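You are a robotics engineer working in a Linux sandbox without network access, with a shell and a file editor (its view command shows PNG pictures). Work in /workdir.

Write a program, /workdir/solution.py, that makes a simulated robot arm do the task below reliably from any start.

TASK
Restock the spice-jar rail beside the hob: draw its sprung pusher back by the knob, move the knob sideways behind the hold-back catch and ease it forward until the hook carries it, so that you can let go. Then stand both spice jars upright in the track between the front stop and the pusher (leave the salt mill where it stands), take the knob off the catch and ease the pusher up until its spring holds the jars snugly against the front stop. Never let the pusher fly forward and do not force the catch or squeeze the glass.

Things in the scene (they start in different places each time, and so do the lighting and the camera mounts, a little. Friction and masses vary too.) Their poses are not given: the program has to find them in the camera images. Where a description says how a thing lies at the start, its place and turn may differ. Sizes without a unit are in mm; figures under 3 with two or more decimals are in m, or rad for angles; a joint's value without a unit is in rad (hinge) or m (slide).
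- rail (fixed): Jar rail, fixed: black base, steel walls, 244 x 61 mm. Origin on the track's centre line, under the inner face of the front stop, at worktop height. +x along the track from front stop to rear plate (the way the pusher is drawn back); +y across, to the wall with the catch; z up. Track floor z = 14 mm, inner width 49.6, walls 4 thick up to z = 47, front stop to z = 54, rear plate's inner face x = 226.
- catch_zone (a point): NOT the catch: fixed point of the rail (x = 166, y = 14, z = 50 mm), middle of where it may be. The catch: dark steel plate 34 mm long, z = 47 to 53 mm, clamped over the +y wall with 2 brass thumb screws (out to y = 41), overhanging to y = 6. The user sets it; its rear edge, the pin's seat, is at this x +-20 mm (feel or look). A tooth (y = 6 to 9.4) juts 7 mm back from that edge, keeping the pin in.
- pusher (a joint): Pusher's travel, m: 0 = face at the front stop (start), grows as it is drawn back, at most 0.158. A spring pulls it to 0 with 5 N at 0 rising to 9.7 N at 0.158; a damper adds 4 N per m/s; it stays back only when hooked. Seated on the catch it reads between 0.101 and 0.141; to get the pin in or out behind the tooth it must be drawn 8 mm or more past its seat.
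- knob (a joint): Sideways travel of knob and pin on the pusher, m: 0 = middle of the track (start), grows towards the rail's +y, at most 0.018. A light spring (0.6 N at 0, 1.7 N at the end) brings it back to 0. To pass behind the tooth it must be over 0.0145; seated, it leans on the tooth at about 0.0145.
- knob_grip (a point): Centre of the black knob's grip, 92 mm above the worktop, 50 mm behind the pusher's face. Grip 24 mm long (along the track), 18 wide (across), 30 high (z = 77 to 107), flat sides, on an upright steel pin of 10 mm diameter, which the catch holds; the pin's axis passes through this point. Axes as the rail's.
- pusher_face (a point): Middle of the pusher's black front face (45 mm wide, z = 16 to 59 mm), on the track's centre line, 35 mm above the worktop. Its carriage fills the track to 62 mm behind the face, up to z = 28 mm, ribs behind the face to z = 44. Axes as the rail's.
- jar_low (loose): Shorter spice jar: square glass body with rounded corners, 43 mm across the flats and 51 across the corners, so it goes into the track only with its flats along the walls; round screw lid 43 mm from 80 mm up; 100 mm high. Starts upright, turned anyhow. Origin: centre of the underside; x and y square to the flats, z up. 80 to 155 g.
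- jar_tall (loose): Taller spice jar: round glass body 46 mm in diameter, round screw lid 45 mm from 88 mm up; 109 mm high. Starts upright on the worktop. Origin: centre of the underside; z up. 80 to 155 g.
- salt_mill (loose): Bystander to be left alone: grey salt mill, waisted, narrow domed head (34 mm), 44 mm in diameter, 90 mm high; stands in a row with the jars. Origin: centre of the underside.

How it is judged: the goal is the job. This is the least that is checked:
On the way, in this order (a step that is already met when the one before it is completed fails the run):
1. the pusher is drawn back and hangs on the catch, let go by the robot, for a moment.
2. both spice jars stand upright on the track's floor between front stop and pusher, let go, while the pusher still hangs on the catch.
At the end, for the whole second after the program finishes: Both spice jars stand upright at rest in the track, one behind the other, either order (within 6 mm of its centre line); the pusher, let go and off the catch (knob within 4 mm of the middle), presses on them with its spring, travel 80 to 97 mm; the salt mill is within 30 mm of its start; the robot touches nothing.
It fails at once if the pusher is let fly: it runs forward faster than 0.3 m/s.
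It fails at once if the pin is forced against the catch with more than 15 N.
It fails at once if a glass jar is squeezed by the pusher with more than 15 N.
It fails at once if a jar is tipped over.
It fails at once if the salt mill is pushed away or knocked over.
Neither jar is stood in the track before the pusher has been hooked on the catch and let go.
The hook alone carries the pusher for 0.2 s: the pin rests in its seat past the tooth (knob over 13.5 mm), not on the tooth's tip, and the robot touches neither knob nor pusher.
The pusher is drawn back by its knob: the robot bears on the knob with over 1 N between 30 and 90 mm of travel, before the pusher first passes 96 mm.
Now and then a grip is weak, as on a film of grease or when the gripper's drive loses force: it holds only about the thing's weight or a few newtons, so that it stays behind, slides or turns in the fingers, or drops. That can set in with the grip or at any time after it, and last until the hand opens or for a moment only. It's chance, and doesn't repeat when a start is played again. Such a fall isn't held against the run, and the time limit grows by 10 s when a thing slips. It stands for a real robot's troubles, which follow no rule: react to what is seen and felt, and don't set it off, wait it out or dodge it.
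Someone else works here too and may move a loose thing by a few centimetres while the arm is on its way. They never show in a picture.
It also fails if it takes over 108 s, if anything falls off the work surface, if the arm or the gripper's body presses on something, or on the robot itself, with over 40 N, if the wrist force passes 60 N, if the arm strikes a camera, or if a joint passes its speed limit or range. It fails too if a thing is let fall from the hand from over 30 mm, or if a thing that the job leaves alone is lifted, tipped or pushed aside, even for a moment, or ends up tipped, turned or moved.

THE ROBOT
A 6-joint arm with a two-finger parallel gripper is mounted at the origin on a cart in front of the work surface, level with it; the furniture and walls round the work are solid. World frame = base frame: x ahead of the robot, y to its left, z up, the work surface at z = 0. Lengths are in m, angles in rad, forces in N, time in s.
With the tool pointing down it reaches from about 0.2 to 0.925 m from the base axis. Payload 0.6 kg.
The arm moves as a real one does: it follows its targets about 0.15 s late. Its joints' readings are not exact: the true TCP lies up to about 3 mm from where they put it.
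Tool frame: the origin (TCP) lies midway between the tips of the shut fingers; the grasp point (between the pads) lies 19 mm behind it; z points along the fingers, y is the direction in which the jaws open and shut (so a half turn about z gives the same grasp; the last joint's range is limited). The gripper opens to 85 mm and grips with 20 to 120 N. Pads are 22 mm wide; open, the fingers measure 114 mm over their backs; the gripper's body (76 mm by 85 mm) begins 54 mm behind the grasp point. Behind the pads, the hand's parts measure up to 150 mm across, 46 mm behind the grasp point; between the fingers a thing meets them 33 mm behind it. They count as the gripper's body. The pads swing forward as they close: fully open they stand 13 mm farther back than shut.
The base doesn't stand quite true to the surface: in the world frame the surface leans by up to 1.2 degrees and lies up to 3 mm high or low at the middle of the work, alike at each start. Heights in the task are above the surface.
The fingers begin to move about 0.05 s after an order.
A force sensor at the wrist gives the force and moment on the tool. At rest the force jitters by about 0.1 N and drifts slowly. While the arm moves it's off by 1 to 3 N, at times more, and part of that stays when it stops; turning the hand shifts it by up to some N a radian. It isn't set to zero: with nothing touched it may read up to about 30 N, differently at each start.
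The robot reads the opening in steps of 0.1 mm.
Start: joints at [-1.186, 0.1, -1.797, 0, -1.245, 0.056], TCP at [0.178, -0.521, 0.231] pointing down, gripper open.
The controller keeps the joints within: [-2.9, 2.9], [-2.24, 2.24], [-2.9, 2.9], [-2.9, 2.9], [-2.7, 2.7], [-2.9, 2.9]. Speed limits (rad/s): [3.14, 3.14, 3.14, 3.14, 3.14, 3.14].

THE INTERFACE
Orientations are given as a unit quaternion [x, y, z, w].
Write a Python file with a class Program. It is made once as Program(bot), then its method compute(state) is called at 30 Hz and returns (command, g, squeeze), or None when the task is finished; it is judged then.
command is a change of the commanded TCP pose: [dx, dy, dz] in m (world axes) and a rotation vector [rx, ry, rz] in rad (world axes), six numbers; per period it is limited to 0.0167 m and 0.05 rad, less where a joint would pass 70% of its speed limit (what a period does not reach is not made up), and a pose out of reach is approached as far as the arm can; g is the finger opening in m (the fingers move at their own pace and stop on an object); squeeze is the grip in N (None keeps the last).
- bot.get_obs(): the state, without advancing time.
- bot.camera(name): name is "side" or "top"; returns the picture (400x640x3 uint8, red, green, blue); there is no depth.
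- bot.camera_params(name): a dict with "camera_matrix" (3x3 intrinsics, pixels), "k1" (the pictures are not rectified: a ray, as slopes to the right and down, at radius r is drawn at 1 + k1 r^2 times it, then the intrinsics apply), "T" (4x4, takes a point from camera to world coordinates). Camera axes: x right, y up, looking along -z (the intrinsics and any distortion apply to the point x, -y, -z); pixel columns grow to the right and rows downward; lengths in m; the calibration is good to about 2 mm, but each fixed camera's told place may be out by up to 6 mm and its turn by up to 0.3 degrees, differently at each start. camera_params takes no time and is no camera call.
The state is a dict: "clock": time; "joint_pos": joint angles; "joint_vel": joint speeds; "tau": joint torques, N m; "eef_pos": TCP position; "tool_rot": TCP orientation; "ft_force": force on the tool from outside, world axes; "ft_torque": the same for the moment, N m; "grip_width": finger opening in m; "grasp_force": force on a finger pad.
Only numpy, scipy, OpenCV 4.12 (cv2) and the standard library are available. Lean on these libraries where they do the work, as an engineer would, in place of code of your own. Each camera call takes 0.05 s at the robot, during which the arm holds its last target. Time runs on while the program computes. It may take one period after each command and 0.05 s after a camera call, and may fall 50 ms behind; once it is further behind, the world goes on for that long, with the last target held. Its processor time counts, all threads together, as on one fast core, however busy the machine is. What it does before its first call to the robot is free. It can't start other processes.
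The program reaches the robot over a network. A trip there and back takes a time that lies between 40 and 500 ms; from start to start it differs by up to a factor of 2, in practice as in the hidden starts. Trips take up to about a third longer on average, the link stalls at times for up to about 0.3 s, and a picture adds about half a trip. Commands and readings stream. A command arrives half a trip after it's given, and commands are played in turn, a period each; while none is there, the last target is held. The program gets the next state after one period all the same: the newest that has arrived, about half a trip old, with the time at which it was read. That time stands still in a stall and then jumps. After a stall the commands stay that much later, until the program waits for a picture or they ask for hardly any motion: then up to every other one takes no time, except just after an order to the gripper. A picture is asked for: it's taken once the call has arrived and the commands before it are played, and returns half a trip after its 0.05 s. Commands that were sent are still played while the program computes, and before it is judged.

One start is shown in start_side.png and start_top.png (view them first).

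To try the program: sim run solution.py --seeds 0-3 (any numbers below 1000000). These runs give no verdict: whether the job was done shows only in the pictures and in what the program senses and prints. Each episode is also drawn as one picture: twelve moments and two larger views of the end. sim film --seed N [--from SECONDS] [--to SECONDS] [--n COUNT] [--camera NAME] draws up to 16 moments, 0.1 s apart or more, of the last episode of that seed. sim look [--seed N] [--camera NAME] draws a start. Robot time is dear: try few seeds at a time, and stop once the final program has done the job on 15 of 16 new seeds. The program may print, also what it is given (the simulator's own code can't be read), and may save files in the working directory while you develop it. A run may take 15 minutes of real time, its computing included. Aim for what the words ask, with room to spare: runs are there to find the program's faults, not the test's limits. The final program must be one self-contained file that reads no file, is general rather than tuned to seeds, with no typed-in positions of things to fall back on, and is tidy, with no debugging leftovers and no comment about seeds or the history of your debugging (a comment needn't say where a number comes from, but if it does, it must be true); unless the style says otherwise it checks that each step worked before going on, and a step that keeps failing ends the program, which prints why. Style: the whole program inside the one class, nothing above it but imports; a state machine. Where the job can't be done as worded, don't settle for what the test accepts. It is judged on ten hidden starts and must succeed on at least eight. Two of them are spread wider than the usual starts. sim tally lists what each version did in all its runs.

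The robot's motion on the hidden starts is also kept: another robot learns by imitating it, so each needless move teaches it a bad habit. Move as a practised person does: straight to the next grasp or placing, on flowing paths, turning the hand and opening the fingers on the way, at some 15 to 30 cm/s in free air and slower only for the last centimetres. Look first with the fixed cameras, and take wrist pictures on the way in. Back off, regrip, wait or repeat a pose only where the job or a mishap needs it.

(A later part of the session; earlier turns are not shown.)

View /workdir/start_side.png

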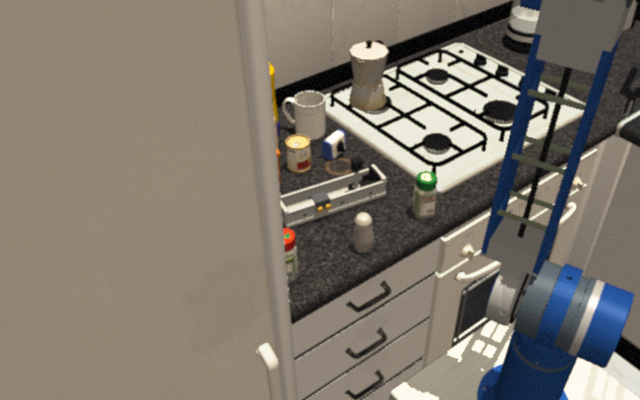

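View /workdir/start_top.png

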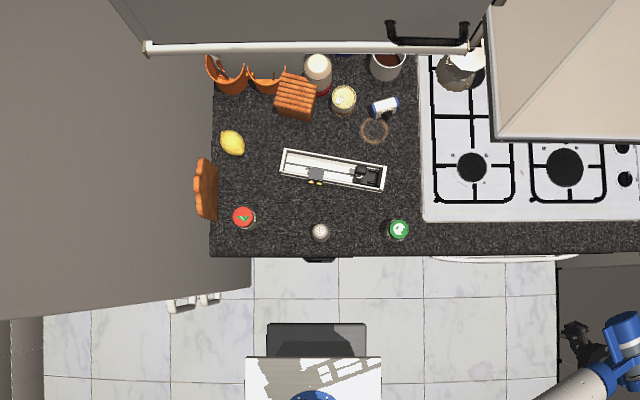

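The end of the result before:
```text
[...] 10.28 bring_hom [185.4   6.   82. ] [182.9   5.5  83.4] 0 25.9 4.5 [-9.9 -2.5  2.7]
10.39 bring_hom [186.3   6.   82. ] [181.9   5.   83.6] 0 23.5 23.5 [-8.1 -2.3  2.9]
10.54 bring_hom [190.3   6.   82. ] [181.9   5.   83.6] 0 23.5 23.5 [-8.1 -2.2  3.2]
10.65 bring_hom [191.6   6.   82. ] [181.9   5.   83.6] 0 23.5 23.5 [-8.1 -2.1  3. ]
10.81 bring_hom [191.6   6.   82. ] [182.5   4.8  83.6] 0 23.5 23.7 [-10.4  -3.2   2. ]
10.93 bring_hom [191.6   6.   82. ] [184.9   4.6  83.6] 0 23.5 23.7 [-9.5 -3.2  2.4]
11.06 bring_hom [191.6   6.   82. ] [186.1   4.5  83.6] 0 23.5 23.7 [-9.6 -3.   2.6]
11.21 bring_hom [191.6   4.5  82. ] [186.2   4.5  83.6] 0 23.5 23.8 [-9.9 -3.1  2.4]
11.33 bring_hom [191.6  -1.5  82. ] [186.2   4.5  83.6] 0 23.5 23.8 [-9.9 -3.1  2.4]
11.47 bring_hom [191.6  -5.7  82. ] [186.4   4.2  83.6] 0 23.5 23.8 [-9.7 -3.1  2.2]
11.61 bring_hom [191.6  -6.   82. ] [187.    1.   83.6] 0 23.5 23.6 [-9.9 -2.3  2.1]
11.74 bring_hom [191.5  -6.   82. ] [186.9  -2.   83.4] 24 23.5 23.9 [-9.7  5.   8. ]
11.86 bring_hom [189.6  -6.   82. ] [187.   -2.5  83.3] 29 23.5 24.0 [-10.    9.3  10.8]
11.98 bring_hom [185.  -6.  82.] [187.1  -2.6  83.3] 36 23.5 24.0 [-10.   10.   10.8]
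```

```bash
cd /workdir; awk 'length>120{print FILENAME": "FNR": "length}' solution.py; python3 - <<'E'
import re,ast
s=open('/workdir/solution.py').read()
t=ast.parse(s);print([type(n).__name__ for n in t.body],len(s.splitlines()))
for n in set(re.findall(r'def (\w+)',s))|set(re.findall(r'\b([A-Z][A-Z_]{2,})\b',s))|set(re.findall(r'self\.(\w+)',s)):
    if len(re.findall(r'\b'+n+r'\b',s))<2: print('once:',n)
E
sim run solution.py --seeds 5000-5007 | tee f1.log | grep -v drawn
```

```text
['Import', 'Import', 'Import', 'Import', 'ImportFrom', 'ClassDef'] 826
once: __init__
once: compute
once: ZYX
once: INTER_LINEAR
once: TCP
seed 5000: ran (40.38 s, 0.08 s of it while the program computed)
  peaks (forces smoothed over 0.04 s; joint_speed as a share of its limit): {'wrist_N': 14.59, 'joint_speed': 0.41}; upsets: ['jar_low was moved 32 mm at 3.1 s']
  printed:
    Trying again: the jar slips in the fingers.
    Done: the pusher holds both jars against the front stop.
seed 5001: ran (41.79 s, 0.07 s of it while the program computed)
  peaks (forces smoothed over 0.04 s; joint_speed as a share of its limit): {'wrist_N': 19.93, 'joint_speed': 0.4}
  printed:
    Trying again: the jar slips in the fingers.
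    Trying again: the jar slips in the fingers.
    Done: the pusher holds both jars against the front stop.
seed 5002: ran (40.74 s, 0.08 s of it while the program computed)
  peaks (forces smoothed over 0.04 s; joint_speed as a share of its limit): {'wrist_N': 15.54, 'joint_speed': 0.33}; upsets: ['jar_low was moved 31 mm at 3.4 s']
  printed:
    Done: the pusher holds both jars against the front stop.
seed 5003: ran (38.64 s, 0.27 s of it while the program computed)
  peaks (forces smoothed over 0.04 s; joint_speed as a share of its limit): {'wrist_N': 14.76, 'joint_speed': 0.43}; upsets: ['jar_low was moved 25 mm at 3.1 s']
  printed:
    Trying again: the jar slips in the fingers.
    Done: the pusher holds both jars against the front stop.
seed 5004: ran (34.76 s, 0.13 s of it while the program computed)
  peaks (forces smoothed over 0.04 s; joint_speed as a share of its limit): {'wrist_N': 12.8, 'joint_speed': 0.4}
  printed:
    Done: the pusher holds both jars against the front stop.
seed 5005: ran (37.49 s, 0.06 s of it while the program computed)
  peaks (forces smoothed over 0.04 s; joint_speed as a share of its limit): {'wrist_N': 14.01, 'joint_speed': 0.41}
  printed:
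    Done: the pusher holds both jars against the front stop.
seed 5006: ran (36.22 s, 0.05 s of it while the program computed)
  peaks (forces smoothed over 0.04 s; joint_speed as a share of its limit): {'wrist_N': 17.43, 'joint_speed': 0.42}
  printed:
    Done: the pusher holds both jars against the front stop.
seed 5007: ran (38.43 s, 0.16 s of it while the program computed)
  peaks (forces smoothed over 0.04 s; joint_speed as a share of its limit): {'wrist_N': 13.62, 'joint_speed': 0.45}
  printed:
    Done: the pusher holds both jars against the front stop.
8 run
```

```bash
cd /workdir && md5sum solution.py && cat f1.log | head -80 && ls -t pics | head -20
```

```bash
cd /workdir && cat solution.py
```

```text
c03574a160297a14ba279dacc239dfde  solution.py
seed 5000: ran (40.38 s, 0.08 s of it while the program computed)
  peaks (forces smoothed over 0.04 s; joint_speed as a share of its limit): {'wrist_N': 14.59, 'joint_speed': 0.41}; upsets: ['jar_low was moved 32 mm at 3.1 s']
  printed:
    Trying again: the jar slips in the fingers.
    Done: the pusher holds both jars against the front stop.
seed 5001: ran (41.79 s, 0.07 s of it while the program computed)
  peaks (forces smoothed over 0.04 s; joint_speed as a share of its limit): {'wrist_N': 19.93, 'joint_speed': 0.4}
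  printed:
    Trying again: the jar slips in the fingers.
    Trying again: the jar slips in the fingers.
    Done: the pusher holds both jars against the front stop.
seed 5002: ran (40.74 s, 0.08 s of it while the program computed)
  peaks (forces smoothed over 0.04 s; joint_speed as a share of its limit): {'wrist_N': 15.54, 'joint_speed': 0.33}; upsets: ['jar_low was moved 31 mm at 3.4 s']
  printed:
    Done: the pusher holds both jars against the front stop.
seed 5003: ran (38.64 s, 0.27 s of it while the program computed)
  peaks (forces smoothed over 0.04 s; joint_speed as a share of its limit): {'wrist_N': 14.76, 'joint_speed': 0.43}; upsets: ['jar_low was moved 25 mm at 3.1 s']
  printed:
    Trying again: the jar slips in the fingers.
    Done: the pusher holds both jars against the front stop.
seed 5004: ran (34.76 s, 0.13 s of it while the program computed)
  peaks (forces smoothed over 0.04 s; joint_speed as a share of its limit): {'wrist_N': 12.8, 'joint_speed': 0.4}
  printed:
    Done: the pusher holds both jars against the front stop.
seed 5005: ran (37.49 s, 0.06 s of it while the program computed)
  peaks (forces smoothed over 0.04 s; joint_speed as a share of its limit): {'wrist_N': 14.01, 'joint_speed': 0.41}
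  printed:
    Done: the pusher holds both jars against the front stop.
seed 5006: ran (36.22 s, 0.05 s of it while the program computed)
  peaks (forces smoothed over 0.04 s; joint_speed as a share of its limit): {'wrist_N': 17.43, 'joint_speed': 0.42}
  printed:
    Done: the pusher holds both jars against the front stop.
seed 5007: ran (38.43 s, 0.16 s of it while the program computed)
  peaks (forces smoothed over 0.04 s; joint_speed as a share of its limit): {'wrist_N': 13.62, 'joint_speed': 0.45}
  printed:
    Done: the pusher holds both jars against the front stop.
seed 5000 drawn, picture: /workdir/pics/film_83_5000.png
seed 5001 drawn, picture: /workdir/pics/film_83_5001.png
seed 5002 drawn, picture: /workdir/pics/film_83_5002.png
seed 5003 drawn, picture: /workdir/pics/film_83_5003.png
seed 5004 drawn, picture: /workdir/pics/film_83_5004.png
seed 5005 drawn, picture: /workdir/pics/film_83_5005.png
seed 5006 drawn, picture: /workdir/pics/film_83_5006.png
seed 5007 drawn, picture: /workdir/pics/film_83_5007.png
8 run
film_83_5007.png
film_83_5006.png
film_83_5005.png
film_83_5004.png
film_83_5003.png
film_83_5002.png
film_83_5001.png
film_83_5000.png
film_75_19.png
film_75_9.png
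film_75_4.png
film_75_2.png
film_75_1.png
film_75_0.png
cur.png
film_69_1190.png
film_69_1178.png
film_69_1120.png
film_69_1076.png
film_69_1065.png
```

```text
import collections
import itertools

import cv2
import numpy as np
from scipy.spatial.transform import Rotation


class Program:
    """Restocks the spice-jar rail.

    A state machine: each state is a generator that yields once per control period and returns
    the next state. Without mishaps the states run

        survey, take_knob, hook, (reach_jar, take_jar, set_jar, release_jar) twice, unhook, finish.

    Positions are in the worktop's frame, which is the base frame with the lean taken out. A hand
    pose is (x, y, z, direction of the jaws, pitch about that direction, opening).
    """

    DT = 1 / 30
    MAX_FAILURES = 4

    # The cell: the worktop's frame, and how far left the wrist may go beside the tall cupboard.
    LEAN = Rotation.from_rotvec([-0.0015, 0.0178, 0.0])
    LEVEL = np.array([0.0, 0.0, 0.0062])
    WRIST_MAX_Y = 0.125

    # The rail, in its own frame.
    FLOOR, RIM = 0.014, 0.047
    KNOB_START, KNOB_LENGTH, KNOB_END = 0.050, 0.024, 0.018
    PAST_SEAT = 0.0125

    # The loose things; `colour` is the lid's channel, `grip` the TCP's height over the underside.
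    JARS = {
        "square": dict(colour=1, lid=0.0215, height=0.100, width=0.043, grip=0.056),
        "round": dict(colour=0, lid=0.0225, height=0.109, width=0.046, grip=0.064),
    }
    MILL_HEIGHT = 0.090
    MAX_SLIDE = 0.035

    # The hand. On the knob it sits a little to the -y side, so as to cover it if it lags behind.
    WRIST_HEIGHT, SENSOR_HEIGHT = 0.315, 0.205
    TRAVEL_Z, KNOB_Z, CARRY_Z = 0.140, 0.082, 0.074
    KNOB_OFFSET = -0.003
    JAR_OPENING, SQUEEZE = 0.068, 22.0
    FAST, CARRY, BRISK, GENTLE, CREEP = 0.28, 0.22, 0.15, 0.05, 0.022
    MAX_LEAD = 0.010

    def __init__(self, bot):
        self.bot = bot
        self.history = collections.deque(maxlen=30)
        self.failures = collections.Counter()
        self.camera_shift = {"top": np.zeros(2), "side": np.zeros(2)}
        self.places = {}
        self.to_do, self.placed = list(self.JARS), []
        self.machine = None

    def compute(self, state):
        self.sense(state)
        if self.machine is None:
            self.sent = state["eef_pos"].copy(), Rotation.from_quat(state["tool_rot"])
            jaws = self.heading(self.sent[1].apply([1, 0, 0])) + np.pi / 2
            self.pose = np.r_[self.tcp, jaws, 0.0, 0.085]
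            self.machine = self.run()
        if next(self.machine, "finished") == "finished":
            return None
        position, rotation = self.LEAN.apply(self.pose[:3]) + self.LEVEL, self.orientation(self.pose)
        command = np.r_[position - self.sent[0], (rotation * self.sent[1].inv()).as_rotvec()]
        self.sent = position, rotation
        return command, float(self.pose[5]), self.SQUEEZE

    def run(self):
        self.step = self.survey
        while self.step is not None:
            self.step = yield from self.step()

    def retry(self, state, reason):
        """The state to go on with after a failed step, unless that step keeps failing."""
        self.failures[reason] += 1
        if self.failures[reason] >= self.MAX_FAILURES:
            return self.give_up(reason)
        print(f"Trying again: {reason}.")
        return state

    @staticmethod
    def give_up(reason):
        print(f"Giving up: {reason}.")
        return None

    # ------------------------------------------------------------------ states

    def survey(self):
        """Find the rail, its catch, the jars and the mill while the arm is out of the way."""
        yield
        top = self.look("top")
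        if not self.find_rail(top):
            return self.retry(self.survey, "the rail is not to be seen")
        if not self.review(top):
            return self.retry(self.survey, "a jar is not to be seen")
        side = self.look("side")
        lids = {name: self.find_lid(side, name, self.places[name], 0.033) for name in self.JARS}
        shifts = [self.places[name] - xy for name, (xy, score) in lids.items() if score > 0.6]
        self.seen_from_side = [name for name, (_, score) in lids.items() if shifts and score > 0.45]
        if shifts:
            self.camera_shift["side"] = np.mean(shifts, 0)
        return self.take_knob

    def take_knob(self):
        """Grip the knob fore and aft, so that a finger, not friction, holds against the spring.

        The cameras are set right here: by the sight of the wrist, then by the touch of the knob.
        """
        round_knob = self.at_knob(self.KNOB_START, 0.0, 0.058)
        yield from self.glide([(self.raised(round_knob), self.FAST), (round_knob, 0.11)])
        yield from self.settle()
        top = self.look("top")
        self.review(top)
        offset = self.find_wrist(top)
        if offset is None:
            return self.retry(self.take_knob, "the wrist is not to be seen")
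        self.correct_cameras(offset)
        self.tare = self.mean_force()
        yield from self.glide([(self.at_knob(self.KNOB_START + 0.006, 0.0, 0.046), self.GENTLE)], 0.2)
        touch = yield from self.close_on_knob()
        if touch is None:
            yield from self.leave_knob(self.KNOB_START, 0.0)
            return self.retry(self.take_knob, "the knob is not between the fingers")
        self.correct_cameras((np.clip(self.KNOB_START, *touch) - self.KNOB_START) * self.along[:2])
        return self.hook

    def hook(self):
        """Draw the knob past the tooth, move it sideways and ease it onto the seat."""
        if not (yield from self.draw_back(-0.002)):
            return self.bring_home
        yield from self.shift_knob(self.KNOB_END + 0.002)
        yield from self.wait(0.1)
        rest = yield from self.ease_forward(self.seat, self.KNOB_END + 0.001, 0.020)
        if not self.rests_at(rest, self.seat, 0.004):
            if rest is not None:
                behind = self.at_knob(rest[0] + 0.004, self.knob_y, self.pose[5])
                yield from self.glide([(behind, self.GENTLE)], 0.3)
            return self.bring_home
        self.seat = np.clip(self.seat, *rest)
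        self.review(self.look("top"))
        if np.linalg.norm(self.places["round"] - self.on_rail(self.slot("square"), 0.0)) < 0.085:
            self.to_do.reverse()  # it stands where the fingers would be, so it goes first
        return self.reach_jar

    def bring_home(self):
        """Return the pusher to the front stop under control, so that hooking can start afresh."""
        yield from self.close_on_knob()
        yield from self.draw_back(self.knob_y)
        yield from self.centre_knob()
        yield from self.ease_forward(self.KNOB_START, self.knob_y, 0.014)
        yield from self.leave_knob(self.KNOB_START, 0.0)
        return self.retry(self.take_knob, "the pin does not get into its seat")

    def reach_jar(self):
        """Go over the next jar and make sure, from the side, that it still stands there."""
        name = self.to_do[0]
        self.plan_grasp(name)
        if name not in self.seen_from_side:
            return self.look_from_top
        yield from self.travel(self.raised(self.grasp))
        if not self.spot_from_side(name):
            return self.look_from_top
        self.plan_grasp(name)
        self.seen_late = True
        return self.take_jar

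    def look_from_top(self):
        """Stop short of the jar, on the robot's side, where the arm does not hide it."""
        name = self.to_do[0]
        xy = self.places[name]
        for gap in (0.11, 0.17, 0.23):
            short = self.raised(self.grasp)
            short[:2] = xy * (1 - gap / np.linalg.norm(xy))
            yield from self.travel(short)
            yield from self.settle()
            if self.spot_from_top(self.look("top"), name):
                break
        else:
            return self.give_up(f"the {name} jar is not to be seen standing")
        if self.in_track(self.places[name]) and self.leaves_room(name):
            return self.next_job()
        self.plan_grasp(name)
        self.seen_late = False
        return self.take_jar

    def take_jar(self):
        """Come down round the jar and grip its body; the opening tells whether it sits square."""
        name = self.to_do[0]
        jar, ground = self.JARS[name], self.grasp[2] - self.grip_height
        legs = [(self.grasp, self.BRISK)]
        if not self.seen_late:
            on_lid = ground + jar["height"] - 0.007
            legs[:0] = [(self.raised(self.grasp, on_lid + 0.006), self.BRISK),
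                        (self.raised(self.grasp, on_lid - 0.009), 0.8 * self.CREEP)]
        step = self.grasp - self.pose
        if np.linalg.norm(step[:2]) > 0.003 or abs(step[3]) > 0.15:
            legs.insert(0, (self.raised(self.grasp), self.CARRY))
        if (yield from self.glide(legs, 0.35, stop=lambda: self.pose[2] < 0.13 and self.pressing())):
            return self.retry(self.let_go, "a finger came down on something")
        yield from self.wait(0.1)
        self.pose[5] = 0.0
        yield
        if self.placed:
            self.learn_from_first_jar(self.look("top"))
        yield from self.wait(1.5, until=lambda: self.width < jar["width"] + 0.009)
        yield from self.wait(0.35, until=lambda: self.state["grasp_force"] > 0.8 * self.SQUEEZE)
        yield from self.wait(0.06)
        self.held_at, self.held_width, self.slipped = self.tcp[2] - ground, self.width, False
        if abs(self.width - jar["width"]) > 0.0025:
            return self.retry(self.let_go, "the jar is not gripped squarely")
        return self.retry(self.regrip, "the grip is weak") if self.slipping() else self.set_jar

    def set_jar(self):
        """Carry the jar to its place and lower it between the walls until it stands."""
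        slot = np.r_[self.on_rail(self.slot(self.to_do[0]), 0.0), 0.0, self.set_jaws, self.pose[4], 0.0]
        legs = self.plan_carry(slot)

        def over_slot():
            return np.linalg.norm((self.pose - slot)[:2]) < 0.002

        def stop():
            return (self.slipping() and self.over_free_worktop() or self.jar_lost()
                    or over_slot() and self.pressing())

        for _ in range(self.MAX_FAILURES):
            yield from self.lower(legs, slot, self.RIM + 0.002, self.FLOOR - 0.003, stop)
            if self.jar_lost():
                return self.retry(self.let_go, "the jar slipped out of the fingers")
            if not over_slot():
                return self.retry(self.steady_jar, "the jar slips in the fingers")
            if self.tcp[2] - self.held_at < self.RIM + (0.003 if self.slipped else -0.005):
                return self.release_jar
            print("The jar met an edge; moving it over.")
            shift = 0.0025 * (yield from self.back_off())
            slot[:2] += shift
            self.correct_cameras((shift @ self.across[:2]) * self.across[:2])
            legs = [(self.raised(slot, self.pose[2]), self.GENTLE)]
        return self.give_up("the jar does not go between the walls")

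    def release_jar(self):
        self.places[self.to_do[0]] = self.tcp[:2].copy()
        self.pose[2] = max(self.pose[2], self.tcp[2] - 0.001)
        if not (yield from self.open_fingers(self.width + 0.014)):
            return self.give_up("the fingers do not open")
        return self.next_job()

    def next_job(self):
        self.placed.append(self.to_do.pop(0))
        return self.reach_jar if self.to_do else self.unhook

    def steady_jar(self):
        """After a slip on the way, go on if the grip is firm again; else stand the jar down."""
        yield from self.settle()
        self.held_width = self.width
        if not self.jar_lost():
            if not self.slipping() and np.linalg.norm((self.pose - self.grasp)[:2]) > 0.02:
                return self.set_jar
            yield from self.lower([], self.pose, 0.002, -0.001, lambda: self.pressing() or self.jar_lost())
            self.pose[2] = max(self.pose[2], self.tcp[2] - 0.001)
        self.grasp = np.r_[self.pose[:2], self.grip_height, self.pose[3:5], self.JAR_OPENING]
        self.places[self.to_do[0]] = self.tcp[:2].copy()
        return self.let_go if self.jar_lost() else self.regrip

    def regrip(self):
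        """Open the fingers round the standing jar, to take it afresh."""
        yield from self.open_fingers(self.JAR_OPENING)
        self.seen_late = True
        return self.take_jar

    def let_go(self):
        """Clear the hand of the jar, which is about below it, and look for it anew."""
        self.pose[2] = max(self.pose[2], self.tcp[2])
        self.places[self.to_do[0]] = self.tcp[:2].copy()
        yield from self.open_fingers(self.JAR_OPENING)
        self.grasp = self.pose.copy()
        return self.look_from_top

    def unhook(self):
        """Take the knob off the catch and ease the pusher up to the jars."""
        round_knob = self.at_knob(self.seat + 0.004, self.KNOB_END, 0.042)
        yield from self.travel(self.raised(round_knob), (round_knob, 0.11))
        yield from self.settle()
        self.tare = self.mean_force()
        if (yield from self.close_on_knob()) is None:
            yield from self.leave_knob(self.seat + 0.004, self.KNOB_END)
            return self.retry(self.unhook, "the hooked knob is not between the fingers")
        if not (yield from self.draw_back(self.KNOB_END)):
            yield from self.ease_forward(self.seat, self.KNOB_END, 0.020)
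            return self.retry(self.unhook, "the pin does not clear the tooth")
        yield from self.centre_knob()
        snug = self.KNOB_START + sum(jar["width"] for jar in self.JARS.values())
        rest = yield from self.ease_forward(snug, self.knob_y, 0.010)
        if not self.rests_at(rest, snug, 0.006):
            return self.give_up("the pusher does not come to rest on the jars")
        return self.finish

    def finish(self):
        clear = self.pose + np.r_[0.002 * self.along, 0, 0, 0.004]
        yield from self.glide([(clear, self.GENTLE), (self.raised(clear), self.BRISK)], 0.35)
        yield from self.settle()
        print("Done: the pusher holds both jars against the front stop.")
        return None

    # ------------------------------------------------------------------ the knob

    def at_knob(self, x, y, opening):
        """The hand's pose, jaws along the track, for a knob at (x, y) on the rail."""
        xy = self.on_rail(x, y + self.KNOB_OFFSET)
        jaws = min(self.reachable_jaws(self.rail[2], np.pi, xy), key=lambda a: abs(a - self.pose[3]))
        return np.r_[xy, self.KNOB_Z, jaws, 0.0, opening]

    def knob_x(self):
        """Where along the rail the knob is, if it leans on the front finger."""
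        return self.in_rail(self.tcp)[0] + (self.KNOB_LENGTH - self.width) / 2

    def pull(self):
        """The spring's pull on the hand."""
        return (self.tare - self.mean_force(1)) @ self.along

    def close_on_knob(self):
        """Close until the knob is gripped; returns between which two x the front finger met it."""
        free, loaded = -np.inf, None
        for _ in range(75):
            if self.pull() < 1.5:
< truncated lines 330-537 >
...width > min(held + 0.004, opening - 0.002)))

    def wait(self, seconds, until=lambda: False):
        """Hold still for a time on the robot's clock; True if `until` came about first."""
        end = self.state["clock"] + seconds
        while not until():
            if self.state["clock"] >= end:
                return False
            yield
        return True

    def settle(self):
        """Wait for the arm to catch up with its target."""
        yield from self.wait(0.25)
        yield from self.wait(1.0, until=lambda: np.linalg.norm(self.tcp - self.history[-3][0]) < 0.0004)

    @staticmethod
    def raised(pose, z=TRAVEL_Z):
        return np.r_[pose[:2], z, pose[3:]]

    def reachable_jaws(self, direction, period, xy):
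        """The equivalent directions of the jaws that the last joint can reach at a place."""
        turns = direction + period * np.arange(-48, 49)
        return turns[abs(turns - self.heading(xy) - np.pi / 2) < 2.6]

    def orientation(self, pose):
        """The tool's orientation, leant over as far as keeps the wrist off the tall cupboard."""
        hand = Rotation.from_euler("ZYX", [pose[3] - np.pi / 2, pose[4], np.pi])
        wrist_y = pose[1] - self.WRIST_HEIGHT * hand.apply([0, 0, 1])[1]
        lean = max(0.0, wrist_y - self.WRIST_MAX_Y) / self.WRIST_HEIGHT
        return self.LEAN * Rotation.from_euler("x", lean) * hand

    # ------------------------------------------------------------------ touch

    def sense(self, state):
        reading = self.LEAN.inv().apply([state["eef_pos"] - self.LEVEL, state["ft_force"], state["ft_torque"]])
        if not self.history or state["clock"] > self.state["clock"]:
            self.history.append(reading)
        self.state, self.tcp, self.width = state, reading[0], state["grip_width"]

    def mean_force(self, count=4):
        return np.mean(list(self.history)[-count:], 0)[1]

    def mean_moment(self, count=4):
        return np.mean(list(self.history)[-count:], 0)[2]

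    def pressing(self):
        """Whether the hand is pushed up, compared with a moment ago."""
        lift = np.array(self.history)[:, 1, 2]
        return lift[-2:].min() - np.median(lift[:-6]) > 4.0

    # ------------------------------------------------------------------ geometry

    @staticmethod
    def heading(vector):
        return np.arctan2(vector[1], vector[0])

    @staticmethod
    def distance(point, a, b):
        """From a point to the stretch between a and b."""
        share = np.clip((point - a) @ (b - a) / max((b - a) @ (b - a), 1e-12), 0, 1)
        return np.linalg.norm(a + share * (b - a) - point)

    @staticmethod
    def place(poses, points):
        """A model's points, put at one or many (x, y, turn) poses."""
        x, y, turn = np.moveaxis(np.asarray(poses, float)[..., None], -2, 0)
        px, py, pz = np.asarray(points, float).T
        c, s = np.cos(turn), np.sin(turn)
        return np.stack(np.broadcast_arrays(x + c * px - s * py, y + s * px + c * py, pz), -1)

    @staticmethod
    def arc(radius, height, count=24, start=0.0, stop=2 * np.pi):
        angles = start + (np.arange(count) + 0.5) / count * (stop - start)
        return np.c_[radius * np.cos(angles), radius * np.sin(angles), np.full(count, height)]

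    def on_rail(self, x, y):
        return self.rail[:2] + x * self.along[:2] + y * self.across[:2]

    def in_rail(self, point):
        offset = point[:2] - self.rail[:2]
        return offset @ self.along[:2], offset @ self.across[:2]

    # ------------------------------------------------------------------ keeping track of things

    def look(self, camera):
        image, params = self.bot.camera(camera), self.bot.camera_params(camera)
        self.sense(self.bot.get_obs())
        mount = np.asarray(params["T"])
        return dict(camera=camera, image=image.astype(np.float32), K=np.asarray(params["camera_matrix"]),
                    k1=params["k1"], axes=self.LEAN.inv().as_matrix() @ mount[:3, :3] * [1, -1, -1],
                    eye=self.LEAN.inv().apply(mount[:3, 3] - self.LEVEL) + np.r_[self.camera_shift[camera], 0])

    def correct_cameras(self, offset):
        """Shift the cameras, and all that was seen with them, to where the arm finds things."""
        self.rail[:2] += offset
        for xy in (*self.camera_shift.values(), *self.places.values()):
            xy += offset

    def review(self, top):
        """Update the loose things' places; True if the arm hides no jar that is still to be set."""
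        mill = self.find_mill(top)
        if mill is not None and np.linalg.norm(mill - self.places.get("mill", mill)) < 0.06:
            self.places["mill"] = mill
        return all([self.spot_from_top(top, name) for name in self.to_do])

    def spot_from_top(self, top, name):
        xy, score = self.find_lid(top, name, None, 0.006)
        if score < 0.6 or np.linalg.norm(xy - self.places.get(name, xy)) > 0.2:
            return False
        ground = self.FLOOR * self.in_track(xy)
        if ground:
            xy, _ = self.find_lid(top, name, xy, 0.006, ground)
        self.note_jar(top, name, xy, ground)
        return True

    def spot_from_side(self, name):
        """Confirm a jar's place. The side camera is coarser, so it only reports real moves."""
        side = self.look("side")
        xy, score = self.find_lid(side, name, self.places[name], 0.054)
        if np.linalg.norm(xy - self.places[name]) < 0.007:
            return score > 0.35
        if score > 0.6:
            self.note_jar(side, name, xy, 0.0)
        return score > 0.6

    def note_jar(self, view, name, xy, ground):
        self.places[name] = xy
        if name == "square":
            self.square_turn = self.find_turn(view, xy, ground + self.JARS[name]["height"])

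    def learn_from_first_jar(self, top):
        """Aim the second jar better, by how far the first is seen from where the hand left it."""
        name = self.placed[0]
        xy, score = self.find_lid(top, name, self.places[name], 0.006, self.FLOOR)
        if score > 0.7:
            error = (self.places[name] - xy) @ self.across[:2]
            self.places[name] = xy
            if abs(error) < 0.004 and not self.failures:
                self.correct_cameras(0.6 * error * self.across[:2])

    # ------------------------------------------------------------------ vision

    @staticmethod
    def project(view, points):
        """The columns and rows at which the points appear."""
        rays = (points - view["eye"]).astype(np.float32) @ view["axes"].astype(np.float32)
        u, v = rays[..., 0] / rays[..., 2], rays[..., 1] / rays[..., 2]
        bend, K = 1 + np.float32(view["k1"]) * (u * u + v * v), view["K"].astype(np.float32)
        return K[0, 0] * u * bend + K[0, 2], K[1, 1] * v * bend + K[1, 2]

    def sample(self, view, layer, points):
        return cv2.remap(layer, *self.project(view, points), cv2.INTER_LINEAR)

    @staticmethod
    def blobs(view, mask, least, most, height):
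        """Centres of the mask's blobs of so many pixels, taken to lie at a height."""
        _, _, stats, centres = cv2.connectedComponentsWithStats(mask.astype(np.uint8))
        pixels = centres[(stats[:, cv2.CC_STAT_AREA] >= least) & (stats[:, cv2.CC_STAT_AREA] <= most)]
        if len(pixels) == 0:
            return []
        slopes = cv2.undistortPoints(pixels[:, None], view["K"], np.array([view["k1"], 0, 0, 0]))[:, 0]
        rays = np.c_[slopes, np.ones(len(slopes))] @ view["axes"].T
        return (view["eye"] + rays * (height - view["eye"][2]) / rays[:, 2:])[:, :2]

    @staticmethod
    def excess(view, colour):
        """By how much one colour channel outshines the other two."""
        channels = list(cv2.split(view["image"]))
        return channels.pop(colour) - np.maximum(*channels)

    def tint(self, view, colour):
        """How red, green or blue each pixel is, in light or shade: 0 to 1."""
        share = self.excess(view, colour) / (view["image"][..., colour] + 20)
        return np.clip(share / (0.45, 0.22, 0.3)[colour], 0, 1)

    def fit(self, view, layer, outline, pose, stages):
        """The pose, and its score, at which the layer falls most steeply across an outline.

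        `outline(e)` gives a model's edge points, grown by e. Each stage searches a grid round
        the best pose so far, and is (e, steps in x, y and turn, number of steps either way).
        """
        for margin, steps, counts in stages:
            grid = np.meshgrid(*[np.arange(-n, n + 1) * step for step, n in zip(steps, counts)])
            offsets = np.stack(grid, -1).reshape(-1, 3)
            poses = np.c_[self.place(pose, offsets)[:, :2], pose[2] + offsets[:, 2]]
            inside, outside = (self.sample(view, layer, self.place(poses, outline(e))) for e in (-margin, margin))
            scores = (inside - outside).mean(1)
            pose = poses[scores.argmax()]
        return pose, scores.max()

    @staticmethod
    def shift_search(span):
        """Stages for `fit` that look up to `span` either way, without turning."""
        count = round(span / 0.003)
        return [(0.004, (0.003, 0.003, 0), (count, count, 0)), (0.002, (0.001, 0.001, 0), (3, 3, 0)),
                (0.002, (0.0002, 0.0002, 0), (4, 4, 0))]

    def find_rail(self, top):
        """Fit the rail's bright rim next to the pair of brass screws, which also mark the catch."""
        red, green, blue = cv2.split(top["image"])
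        yellow = np.minimum(red, green) - blue
        brass = (yellow > np.maximum(0.45 * cv2.dilate(yellow, np.ones((5, 5))), 16)) & (red >= green)
        grey = (red + green + blue) / 765
        between_screws = np.array([0.149, 0.039, 0.0])

        def rim(e):
            walls = [np.linspace((0.005, y, self.RIM), (0.22, y, self.RIM), count)
                     for y, count in ((-0.0288 - e, 44), (0.0288 + e, 28))]
            ends = [np.linspace((x, -0.022, z), (x, 0.022, z), 12)
                    for x, z in ((-0.010 - e, 0.054), (-0.0007 + e, 0.059), (0.234 + e, self.RIM))]
            return np.vstack(walls + ends) - between_screws

        fits = []
        for a, b in itertools.permutations(self.blobs(top, brass, 5, 35, 0.045), 2):
            if 0.015 < np.linalg.norm(b - a) < 0.023:
                screws = np.r_[(a + b) / 2, self.heading(b - a)]
                fits.append((*self.fit(top, grey, rim, screws, [(0.002, (0.003, 0.002, 0.02), (8, 1, 9))]), screws))
        if not fits:
            return False
        pose, _, screws = max(fits, key=lambda f: f[1])
        pose, score = self.fit(top, grey, rim, pose, [(0.0015, (0.0008, 0.0005, 0.004), (4, 3, 4)),
                                                      (0.0015, (0.0002, 0.00015, 0.001), (3, 3, 3))])
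        self.rail = np.r_[self.place(pose, [-between_screws])[0, :2], pose[2]]
        self.along = np.array([np.cos(pose[2]), np.sin(pose[2]), 0.0])
        self.across = np.cross([0, 0, 1], self.along)
        # The seated pin's axis lies about half the catch plate and half the pin behind the screws.
        self.seat = self.in_rail(screws)[0] + 0.0225
        return score > 0.1 and 0.146 < self.seat < 0.196

    def find_wrist(self, top):
        """The top camera's error, from where it shows the blue motor housing of the robot's wrist."""
        def housing(e):
            z = self.tcp[2] + self.WRIST_HEIGHT
            return np.vstack([np.linspace((0.0252 + e, 0.078, z), (0.0252 + e, 0.100, z), 24),
                              np.linspace((-0.038 - e, 0.058, z), (-0.038 - e, 0.100, z), 8),
                              np.linspace((-0.025, 0.1057 + e, z), (0.015, 0.1057 + e, z), 16)])

        expected = np.r_[self.tcp[:2], self.state["joint_pos"][0]]
        seen, score = self.fit(top, self.tint(top, 2), housing, expected, self.shift_search(0.018))
        return expected[:2] - seen[:2] if score > 0.4 else None

    def find_lid(self, view, name, near, span, ground=0.0):
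        """A jar's place, and the fit's score, by its coloured lid: `near` a point, or anywhere."""
        jar = self.JARS[name]
        radius, z = jar["lid"], ground + jar["height"]
        if view["camera"] == "top":
            excess = self.excess(view, jar["colour"])
            brightest = cv2.dilate(excess, np.ones((9, 9)))
            layer = np.clip(excess / np.maximum(0.8 * brightest, (60, 28)[jar["colour"]]), 0, 1)

            def outline(e):
                return self.arc(radius + e, z)
        else:
            layer = self.tint(view, jar["colour"])

            def outline(e):
                return np.vstack([self.arc(radius + e, z + 0.7 * e, 16, np.pi / 2, 1.5 * np.pi),
                                  self.arc(radius + e, z - 0.02 - 0.7 * e, 16, -np.pi / 2, np.pi / 2),
                                  self.arc(radius + e, z - 0.007, 2), self.arc(radius + e, z - 0.013, 2)])

        starts = self.blobs(view, layer > 0.5, 120, 450, z) if near is None else [near]
        fits = [self.fit(view, layer, outline, np.r_[xy, self.heading(view["eye"][:2] - xy)], self.shift_search(span))
                for xy in starts]
        pose, score = max(fits, key=lambda f: f[1], default=(np.zeros(3), 0.0))
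        return pose[:2], score

    def find_turn(self, view, xy, z):
        """The direction of the square jar's flats, from the emblem printed on its lid."""
        x, y = np.mgrid[-15:16, -15:16].reshape(2, -1)
        x, y = x[np.hypot(x, y) < 15.5], y[np.hypot(x, y) < 15.5]
        # In mm: a white disc with a small hole and, opposite, a notch; it sits a little askew.
        hole, notch = np.maximum(abs(x + 5) - 2, abs(y) - 4), np.maximum(8 - x, abs(y) - 6)
        emblem = np.tanh(np.min([13 - np.hypot(x, y), hole, notch], 0) / 1.4)
        turns = np.radians(np.arange(360.0))
        points = self.place(np.c_[np.tile(xy, (360, 1)), turns], np.c_[x / 1000, y / 1000, np.full(len(x), z)])
        seen = self.sample(view, cv2.extractChannel(view["image"], 0), points)
        return turns[(seen @ (emblem - emblem.mean())).argmax()] + np.radians(7.7)

    def find_mill(self, top):
        """The mill's pale round head on the dark worktop, on the jars' side of the rail."""
        lids = np.uint8(np.maximum(self.tint(top, 0), self.tint(top, 1)) > 0.9)
        least, most = (pick.reduce(cv2.split(top["image"])) for pick in (np.minimum, np.maximum))
        pale = np.clip(least / 130, 0, 1) * (least > 0.62 * most) * (1 - cv2.dilate(lids, np.ones((9, 9))))
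        corners = self.place(self.rail, [(x, y, 0.03) for x in (-0.016, 0.24) for y in (-0.038, 0.038)])
        cv2.fillConvexPoly(pale, cv2.convexHull(np.int32(np.transpose(self.project(top, corners)))), 0.45)
        middle = np.r_[self.on_rail(0.11, 0.13), self.rail[2]]
        pose, score = self.fit(top, pale, lambda e: self.arc(0.021 + e, 0.08, 12), middle,
                               [(0.012, (0.006, 0.006, 0), (48, 23, 0)), (0.009, (0.002, 0.002, 0), (3, 3, 0))])
        return pose[:2] if score > 0.3 else None
```

```bash
cd /workdir && sim run solution.py --seeds 5008-5015 > f2.log 2>&1; cat f2.log
```

```bash
cd /workdir && sed -n 325,540p solution.py
```

```text
seed 5008: ran (37.64 s, 0.07 s of it while the program computed)
  peaks (forces smoothed over 0.04 s; joint_speed as a share of its limit): {'wrist_N': 13.45, 'joint_speed': 0.39}
  printed:
    Done: the pusher holds both jars against the front stop.
seed 5009: ran (38.23 s, 0.08 s of it while the program computed)
  peaks (forces smoothed over 0.04 s; joint_speed as a share of its limit): {'wrist_N': 14.05, 'joint_speed': 0.33}; upsets: ['jar_low was moved 29 mm at 2.3 s']
  printed:
    Trying again: the jar slips in the fingers.
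    Done: the pusher holds both jars against the front stop.
seed 5010: ran (36.29 s, 0.11 s of it while the program computed)
  peaks (forces smoothed over 0.04 s; joint_speed as a share of its limit): {'wrist_N': 14.45, 'joint_speed': 0.4}; upsets: ['jar_low was moved 34 mm at 2.5 s']
  printed:
    Done: the pusher holds both jars against the front stop.
seed 5011: ran (36.09 s, 0.07 s of it while the program computed)
  peaks (forces smoothed over 0.04 s; joint_speed as a share of its limit): {'wrist_N': 14.61, 'joint_speed': 0.34}
  printed:
    Done: the pusher holds both jars against the front stop.
seed 5012: ran (35.74 s, 0.07 s of it while the program computed)
  peaks (forces smoothed over 0.04 s; joint_speed as a share of its limit): {'wrist_N': 13.78, 'joint_speed': 0.33}
  printed:
    Done: the pusher holds both jars against the front stop.
seed 5013: ran (43.61 s, 0.06 s of it while the program computed)
  peaks (forces smoothed over 0.04 s; joint_speed as a share of its limit): {'wrist_N': 14.63, 'joint_speed': 0.32}; upsets: ['jar_low was moved 25 mm at 6.4 s']
  printed:
    Trying again: the jar is not gripped squarely.
    Done: the pusher holds both jars against the front stop.
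seed 5014: ran (38.45 s, 0.12 s of it while the program computed)
  peaks (forces smoothed over 0.04 s; joint_speed as a share of its limit): {'wrist_N': 14.13, 'joint_speed': 0.4}
  printed:
    Done: the pusher holds both jars against the front stop.
seed 5015: ran (37.0 s, 0.06 s of it while the program computed)
  peaks (forces smoothed over 0.04 s; joint_speed as a share of its limit): {'wrist_N': 14.32, 'joint_speed': 0.43}; upsets: ['jar_low was moved 31 mm at 2.5 s']
  printed:
    Done: the pusher holds both jars against the front stop.
seed 5008 drawn, picture: /workdir/pics/film_91_5008.png
seed 5009 drawn, picture: /workdir/pics/film_91_5009.png
seed 5010 drawn, picture: /workdir/pics/film_91_5010.png
seed 5011 drawn, picture: /workdir/pics/film_91_5011.png
seed 5012 drawn, picture: /workdir/pics/film_91_5012.png
seed 5013 drawn, picture: /workdir/pics/film_91_5013.png
seed 5014 drawn, picture: /workdir/pics/film_91_5014.png
seed 5015 drawn, picture: /workdir/pics/film_91_5015.png
8 run
```

```text
    def close_on_knob(self):
        """Close until the knob is gripped; returns between which two x the front finger met it."""
        free, loaded = -np.inf, None
        for _ in range(75):
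            if self.pull() < 1.5:
                free, loaded = self.knob_x(), None
            elif loaded is None:
                loaded = self.knob_x()
            if self.state["grasp_force"] > 0.6 * self.SQUEEZE:
                break
            self.pose[5] = self.pose[5] - 0.04 * self.DT if self.pose[5] > self.KNOB_LENGTH else 0.0
            yield
        gripped = abs(self.width - self.KNOB_LENGTH) < 0.004
        return sorted((free, loaded or self.knob_x())) if gripped else None

    def draw_back(self, y):
        """Draw the pin clear of the tooth, allowing for the arm giving way to the spring."""
        self.knob_y, goal = y, self.seat + self.PAST_SEAT
        start, x = self.in_rail(self.pose)[0], goal + 0.005
        legs = [(self.at_knob(start + share * (x - start), y, 0.0), self.BRISK) for share in (0.2, 1.0)]
        for _ in range(3):
            yield from self.glide(legs, 0.35)
            yield from self.settle()
            short = goal - self.knob_x()
            if short < 0.0015:
                return self.pull() > 5.0
            if self.pull() > 13.0:
                break
            x += min(short, 0.005)
            legs = [(self.at_knob(x, y, 0.0), self.GENTLE)]
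        return False

    def shift_knob(self, y):
        self.knob_y = y
        yield from self.glide([(self.at_knob(self.in_rail(self.pose)[0], y, 0.0), self.GENTLE)], 0.25)

    def centre_knob(self):
        """Move the knob over until it is felt to bear on its stop in the middle of the track."""
        for y in (-0.003, -0.005):
            yield from self.shift_knob(y)
            if (yield from self.wait(0.6, until=lambda: (self.mean_force(3) - self.tare) @ self.across > 1.5)):
                return

    def ease_forward(self, x, y, slack):
        """Let the knob follow the front finger to x; returns between which two x it stayed behind.

        The fingers open `slack` wider than the knob, so that nothing but the spring presses the
        pin on the catch or the pusher on the glass.
        """
        self.pose[5] = self.width
        opening, loaded, free = self.width + slack, np.inf, None
        start, end = self.in_rail(self.pose)[0], x + slack / 2 - 0.005
        legs = [(self.at_knob(end, y, opening), 0.025)]
        if start - end > 0.025:
            legs[:0] = [(self.at_knob(via, y, opening), self.GENTLE) for via in (start - 0.005, end + 0.018)]
        further = [(self.at_knob(end - 0.003, y, opening), self.CREEP)]
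        for move in (legs, further):
            for _ in itertools.chain(self.glide(move, 0.3, stop=lambda: self.pull() < -3.0), self.settle()):
                if self.pull() > 2.5:
                    loaded, free = self.knob_x(), None
                elif free is None:
                    free = self.knob_x()
                yield
            if free is not None:
                return sorted((free, loaded))
        return None

    @staticmethod
    def rests_at(rest, x, tolerance):
        return rest is not None and rest[0] - tolerance < x < rest[1] + tolerance

    def leave_knob(self, x, y):
        yield from self.glide([(self.at_knob(x, y, 0.046), self.CREEP)], 0.3)
        yield from self.glide([(self.raised(self.pose), self.BRISK)])

    # ------------------------------------------------------------------ the jars

    def slot(self, name):
        """Where along the track a jar goes: the spare room is shared out between the gaps."""
        start = sum(self.in_rail(self.places[other])[0] + self.JARS[other]["width"] / 2 for other in self.placed)
        spare = self.seat - self.KNOB_START - start - sum(self.JARS[other]["width"] for other in self.to_do)
        return start + min(spare / (len(self.to_do) + 1), 0.006) + self.JARS[name]["width"] / 2

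    def in_track(self, xy):
        x, y = self.in_rail(xy)
        return 0.0 < x < self.seat and abs(y) < 0.04

    def leaves_room(self, name):
        """Whether a jar standing in the track leaves room behind it for any still to come."""
        later = sum(self.JARS[other]["width"] + 0.006 for other in self.to_do[1:])
        end = self.in_rail(self.places[name])[0] + self.JARS[name]["width"] / 2
        return not later or end + later < self.seat - self.KNOB_START

    def obstacles(self):
        """(Centre, radius, top) of the tall things other than the jar in hand."""
        things = [(self.on_rail(self.seat, self.KNOB_END), 0.015, 0.107)]
        for name, xy in self.places.items():
            if name != self.to_do[0]:
                height = self.JARS[name]["height"] if name in self.JARS else self.MILL_HEIGHT
                things.append((xy, 0.024, height + self.FLOOR * self.in_track(xy)))
        return things

    def plan_grasp(self, name):
        """Choose the jaws' direction: clear of neighbours and cupboard, then with the least turning."""
        xy, square_to_track = self.places[name], self.rail[2] + np.pi / 2
        first, period = (self.square_turn, np.pi / 2) if name == "square" else (square_to_track, np.pi / 12)
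        lean = max(0.0, xy[1] - self.WRIST_MAX_Y) / self.WRIST_HEIGHT
        options = []
        for jaws in self.reachable_jaws(first, period, xy):
            reach, pitch = 0.05 * np.array([np.cos(jaws), np.sin(jaws)]), lean / np.cos(jaws)
            room = min(self.distance(centre, xy - reach, xy + reach) - radius for centre, radius, _ in self.obstacles())
            cost = 300 * max(0.0, 0.031 - room) + 100 * max(0.0, abs(pitch) - 0.25) + 3 * abs(pitch)
            options += [(cost + abs(jaws - self.pose[3]) + 1.3 * abs(ending - jaws), jaws, ending, pitch)
                        for ending in self.reachable_jaws(square_to_track, np.pi, self.rail)]
        _, jaws, self.set_jaws, pitch = min(options)
        self.grip_height = self.JARS[name]["grip"] + 0.02 * abs(pitch)
        self.grasp = np.r_[xy, self.grip_height + self.FLOOR * self.in_track(xy), jaws, pitch, self.JAR_OPENING]

    def plan_carry(self, slot):
        """The shorter way to the slot, straight or entering from the side, as low as things allow."""
        options = []
        for route in ([self.pose, slot], [self.pose, slot + np.r_[0.06 * self.across, 0, 0, 0], slot]):
            stretches = [(a[:2], b[:2]) for a, b in zip(route, route[1:])]
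            height = self.CARRY_Z
            for centre, radius, top in self.obstacles():
                at_ends = min(np.linalg.norm(centre - end[:2]) for end in (self.pose, slot))
                if min(self.distance(centre, *s) for s in stretches) < min(radius + 0.037, at_ends - 0.0003):
                    height = max(height, top + 0.018)
            options.append((sum(np.linalg.norm(b - a) for a, b in stretches) + 2 * height, height, route))
        _, height, route = min(options, key=lambda option: option[0])
        z = self.held_at + height + self.MAX_SLIDE * self.slipped
        return [(self.raised(pose, z), self.CARRY if i else self.BRISK) for i, pose in enumerate(route)]

    def over_free_worktop(self):
        """Whether the held jar could be stood down just where the hand is going."""
        x, y = self.in_rail(self.pose)
        if np.linalg.norm((self.pose - self.grasp)[:2]) < 0.005:
            return not self.in_track(self.pose)
        crowded = any(np.linalg.norm(centre - self.pose[:2]) < radius + 0.05 for centre, radius, _ in self.obstacles())
        return (y > 0.07 or x < -0.045 or x > 0.27) and not crowded

    def slipping(self):
        """Whether the grip has gone slack, or the pads have moved to another part of the jar."""
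        if self.tcp[2] < self.grasp[2] + 0.003 and not self.slipped:
            self.held_width = self.width  # the jar may still be settling between the pads
        now = self.state["grasp_force"] < 0.75 * self.SQUEEZE or abs(self.width - self.held_width) > 0.00035
        self.slipped = self.slipped or bool(now)
        return now

    def jar_lost(self):
        return self.width < 0.038

    def lower(self, legs, spot, first, last, stop):
        """Follow `legs`, then lower the jar's underside at `spot` to the height `last`, or until `stop`.

        From the height `first` on, where it may meet something, the target leads the hand by
        little, which bounds the force. A jar that has slipped may meet something sooner.
        """
        def too_far_ahead():
            level = self.held_at + first + self.MAX_SLIDE * self.slipped
            return min(self.tcp[2], level) - self.pose[2] > self.MAX_LEAD

        slow_from = min(self.held_at + first + 0.005 + self.MAX_SLIDE * self.slipped,
                        (legs[-1][0] if legs else self.pose)[2])
        legs = legs + [(self.raised(spot, slow_from), 0.1), (self.raised(spot, self.held_at + last), self.CREEP)]
        if not (yield from self.glide(legs, 0.45, stop, too_far_ahead)):
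            yield from self.wait(0.4, stop)

    def back_off(self):
        """Lift the jar off an edge; returns the direction away from it, from the wrist's moment."""
        yield from self.settle()
        loaded = self.mean_force(), self.mean_moment()
        yield from self.glide([(self.raised(self.pose, self.tcp[2] + 0.005), self.GENTLE)], 0.2)
        yield from self.settle()
        force, moment = loaded[0] - self.mean_force(), loaded[1] - self.mean_moment()
        to_underside = (self.LEAN.inv() * self.sent[1]).apply([0, 0, self.SENSOR_HEIGHT]) - [0, 0, self.held_at]
        moment -= np.cross(to_underside, force)
        away = np.array([moment[1], -moment[0]])
        return away / np.linalg.norm(away)

    # ------------------------------------------------------------------ motion

    def glide(self, legs, ease=0.5, stop=lambda: False, hold=lambda: False):
        """Flow through (pose, speed) legs, with the corners rounded over `ease` seconds.

        Pauses while `hold` is true; returns True if `stop` cut it short.
        """
        knots, times = [self.pose.copy()], [0.0]
        for pose, speed in legs:
            step = pose - knots[-1]
            times.append(times[-1] + max(np.linalg.norm(step[:3]) / speed, np.linalg.norm(step[3:5]) / 1.2,
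                                         abs(step[5]) / 0.08, 1e-3))
            knots.append(pose)
        window = np.hanning(round(ease / self.DT) + 2)[1:-1]
        clock = np.arange(2 - len(window), times[-1] / self.DT + len(window)) * self.DT
        path = [np.convolve(np.interp(clock, times, k), window / window.sum(), "valid") for k in np.transpose(knots)]
        for pose in np.transpose(path):
            while hold() and not stop():
                yield
            if stop():
                return True
            self.pose = pose.copy()
            yield
        return False

    def travel(self, goal, *then):
        """Rise clear of everything and go to `goal`, then on through any further legs."""
        rise = self.raised(self.pose, max(self.pose[2], self.TRAVEL_Z))
        yield from self.glide([(rise, self.BRISK), (goal, self.FAST), *then])

    def open_fingers(self, opening):
        self.pose[5], held = opening, self.width
        return (yield from self.wait(1.5, until=lambda: self.width > min(held + 0.004, opening - 0.002)))

    def wait(self, seconds, until=lambda: False):
        """Hold still for a time on the robot's clock; True if `until` came about first."""
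```

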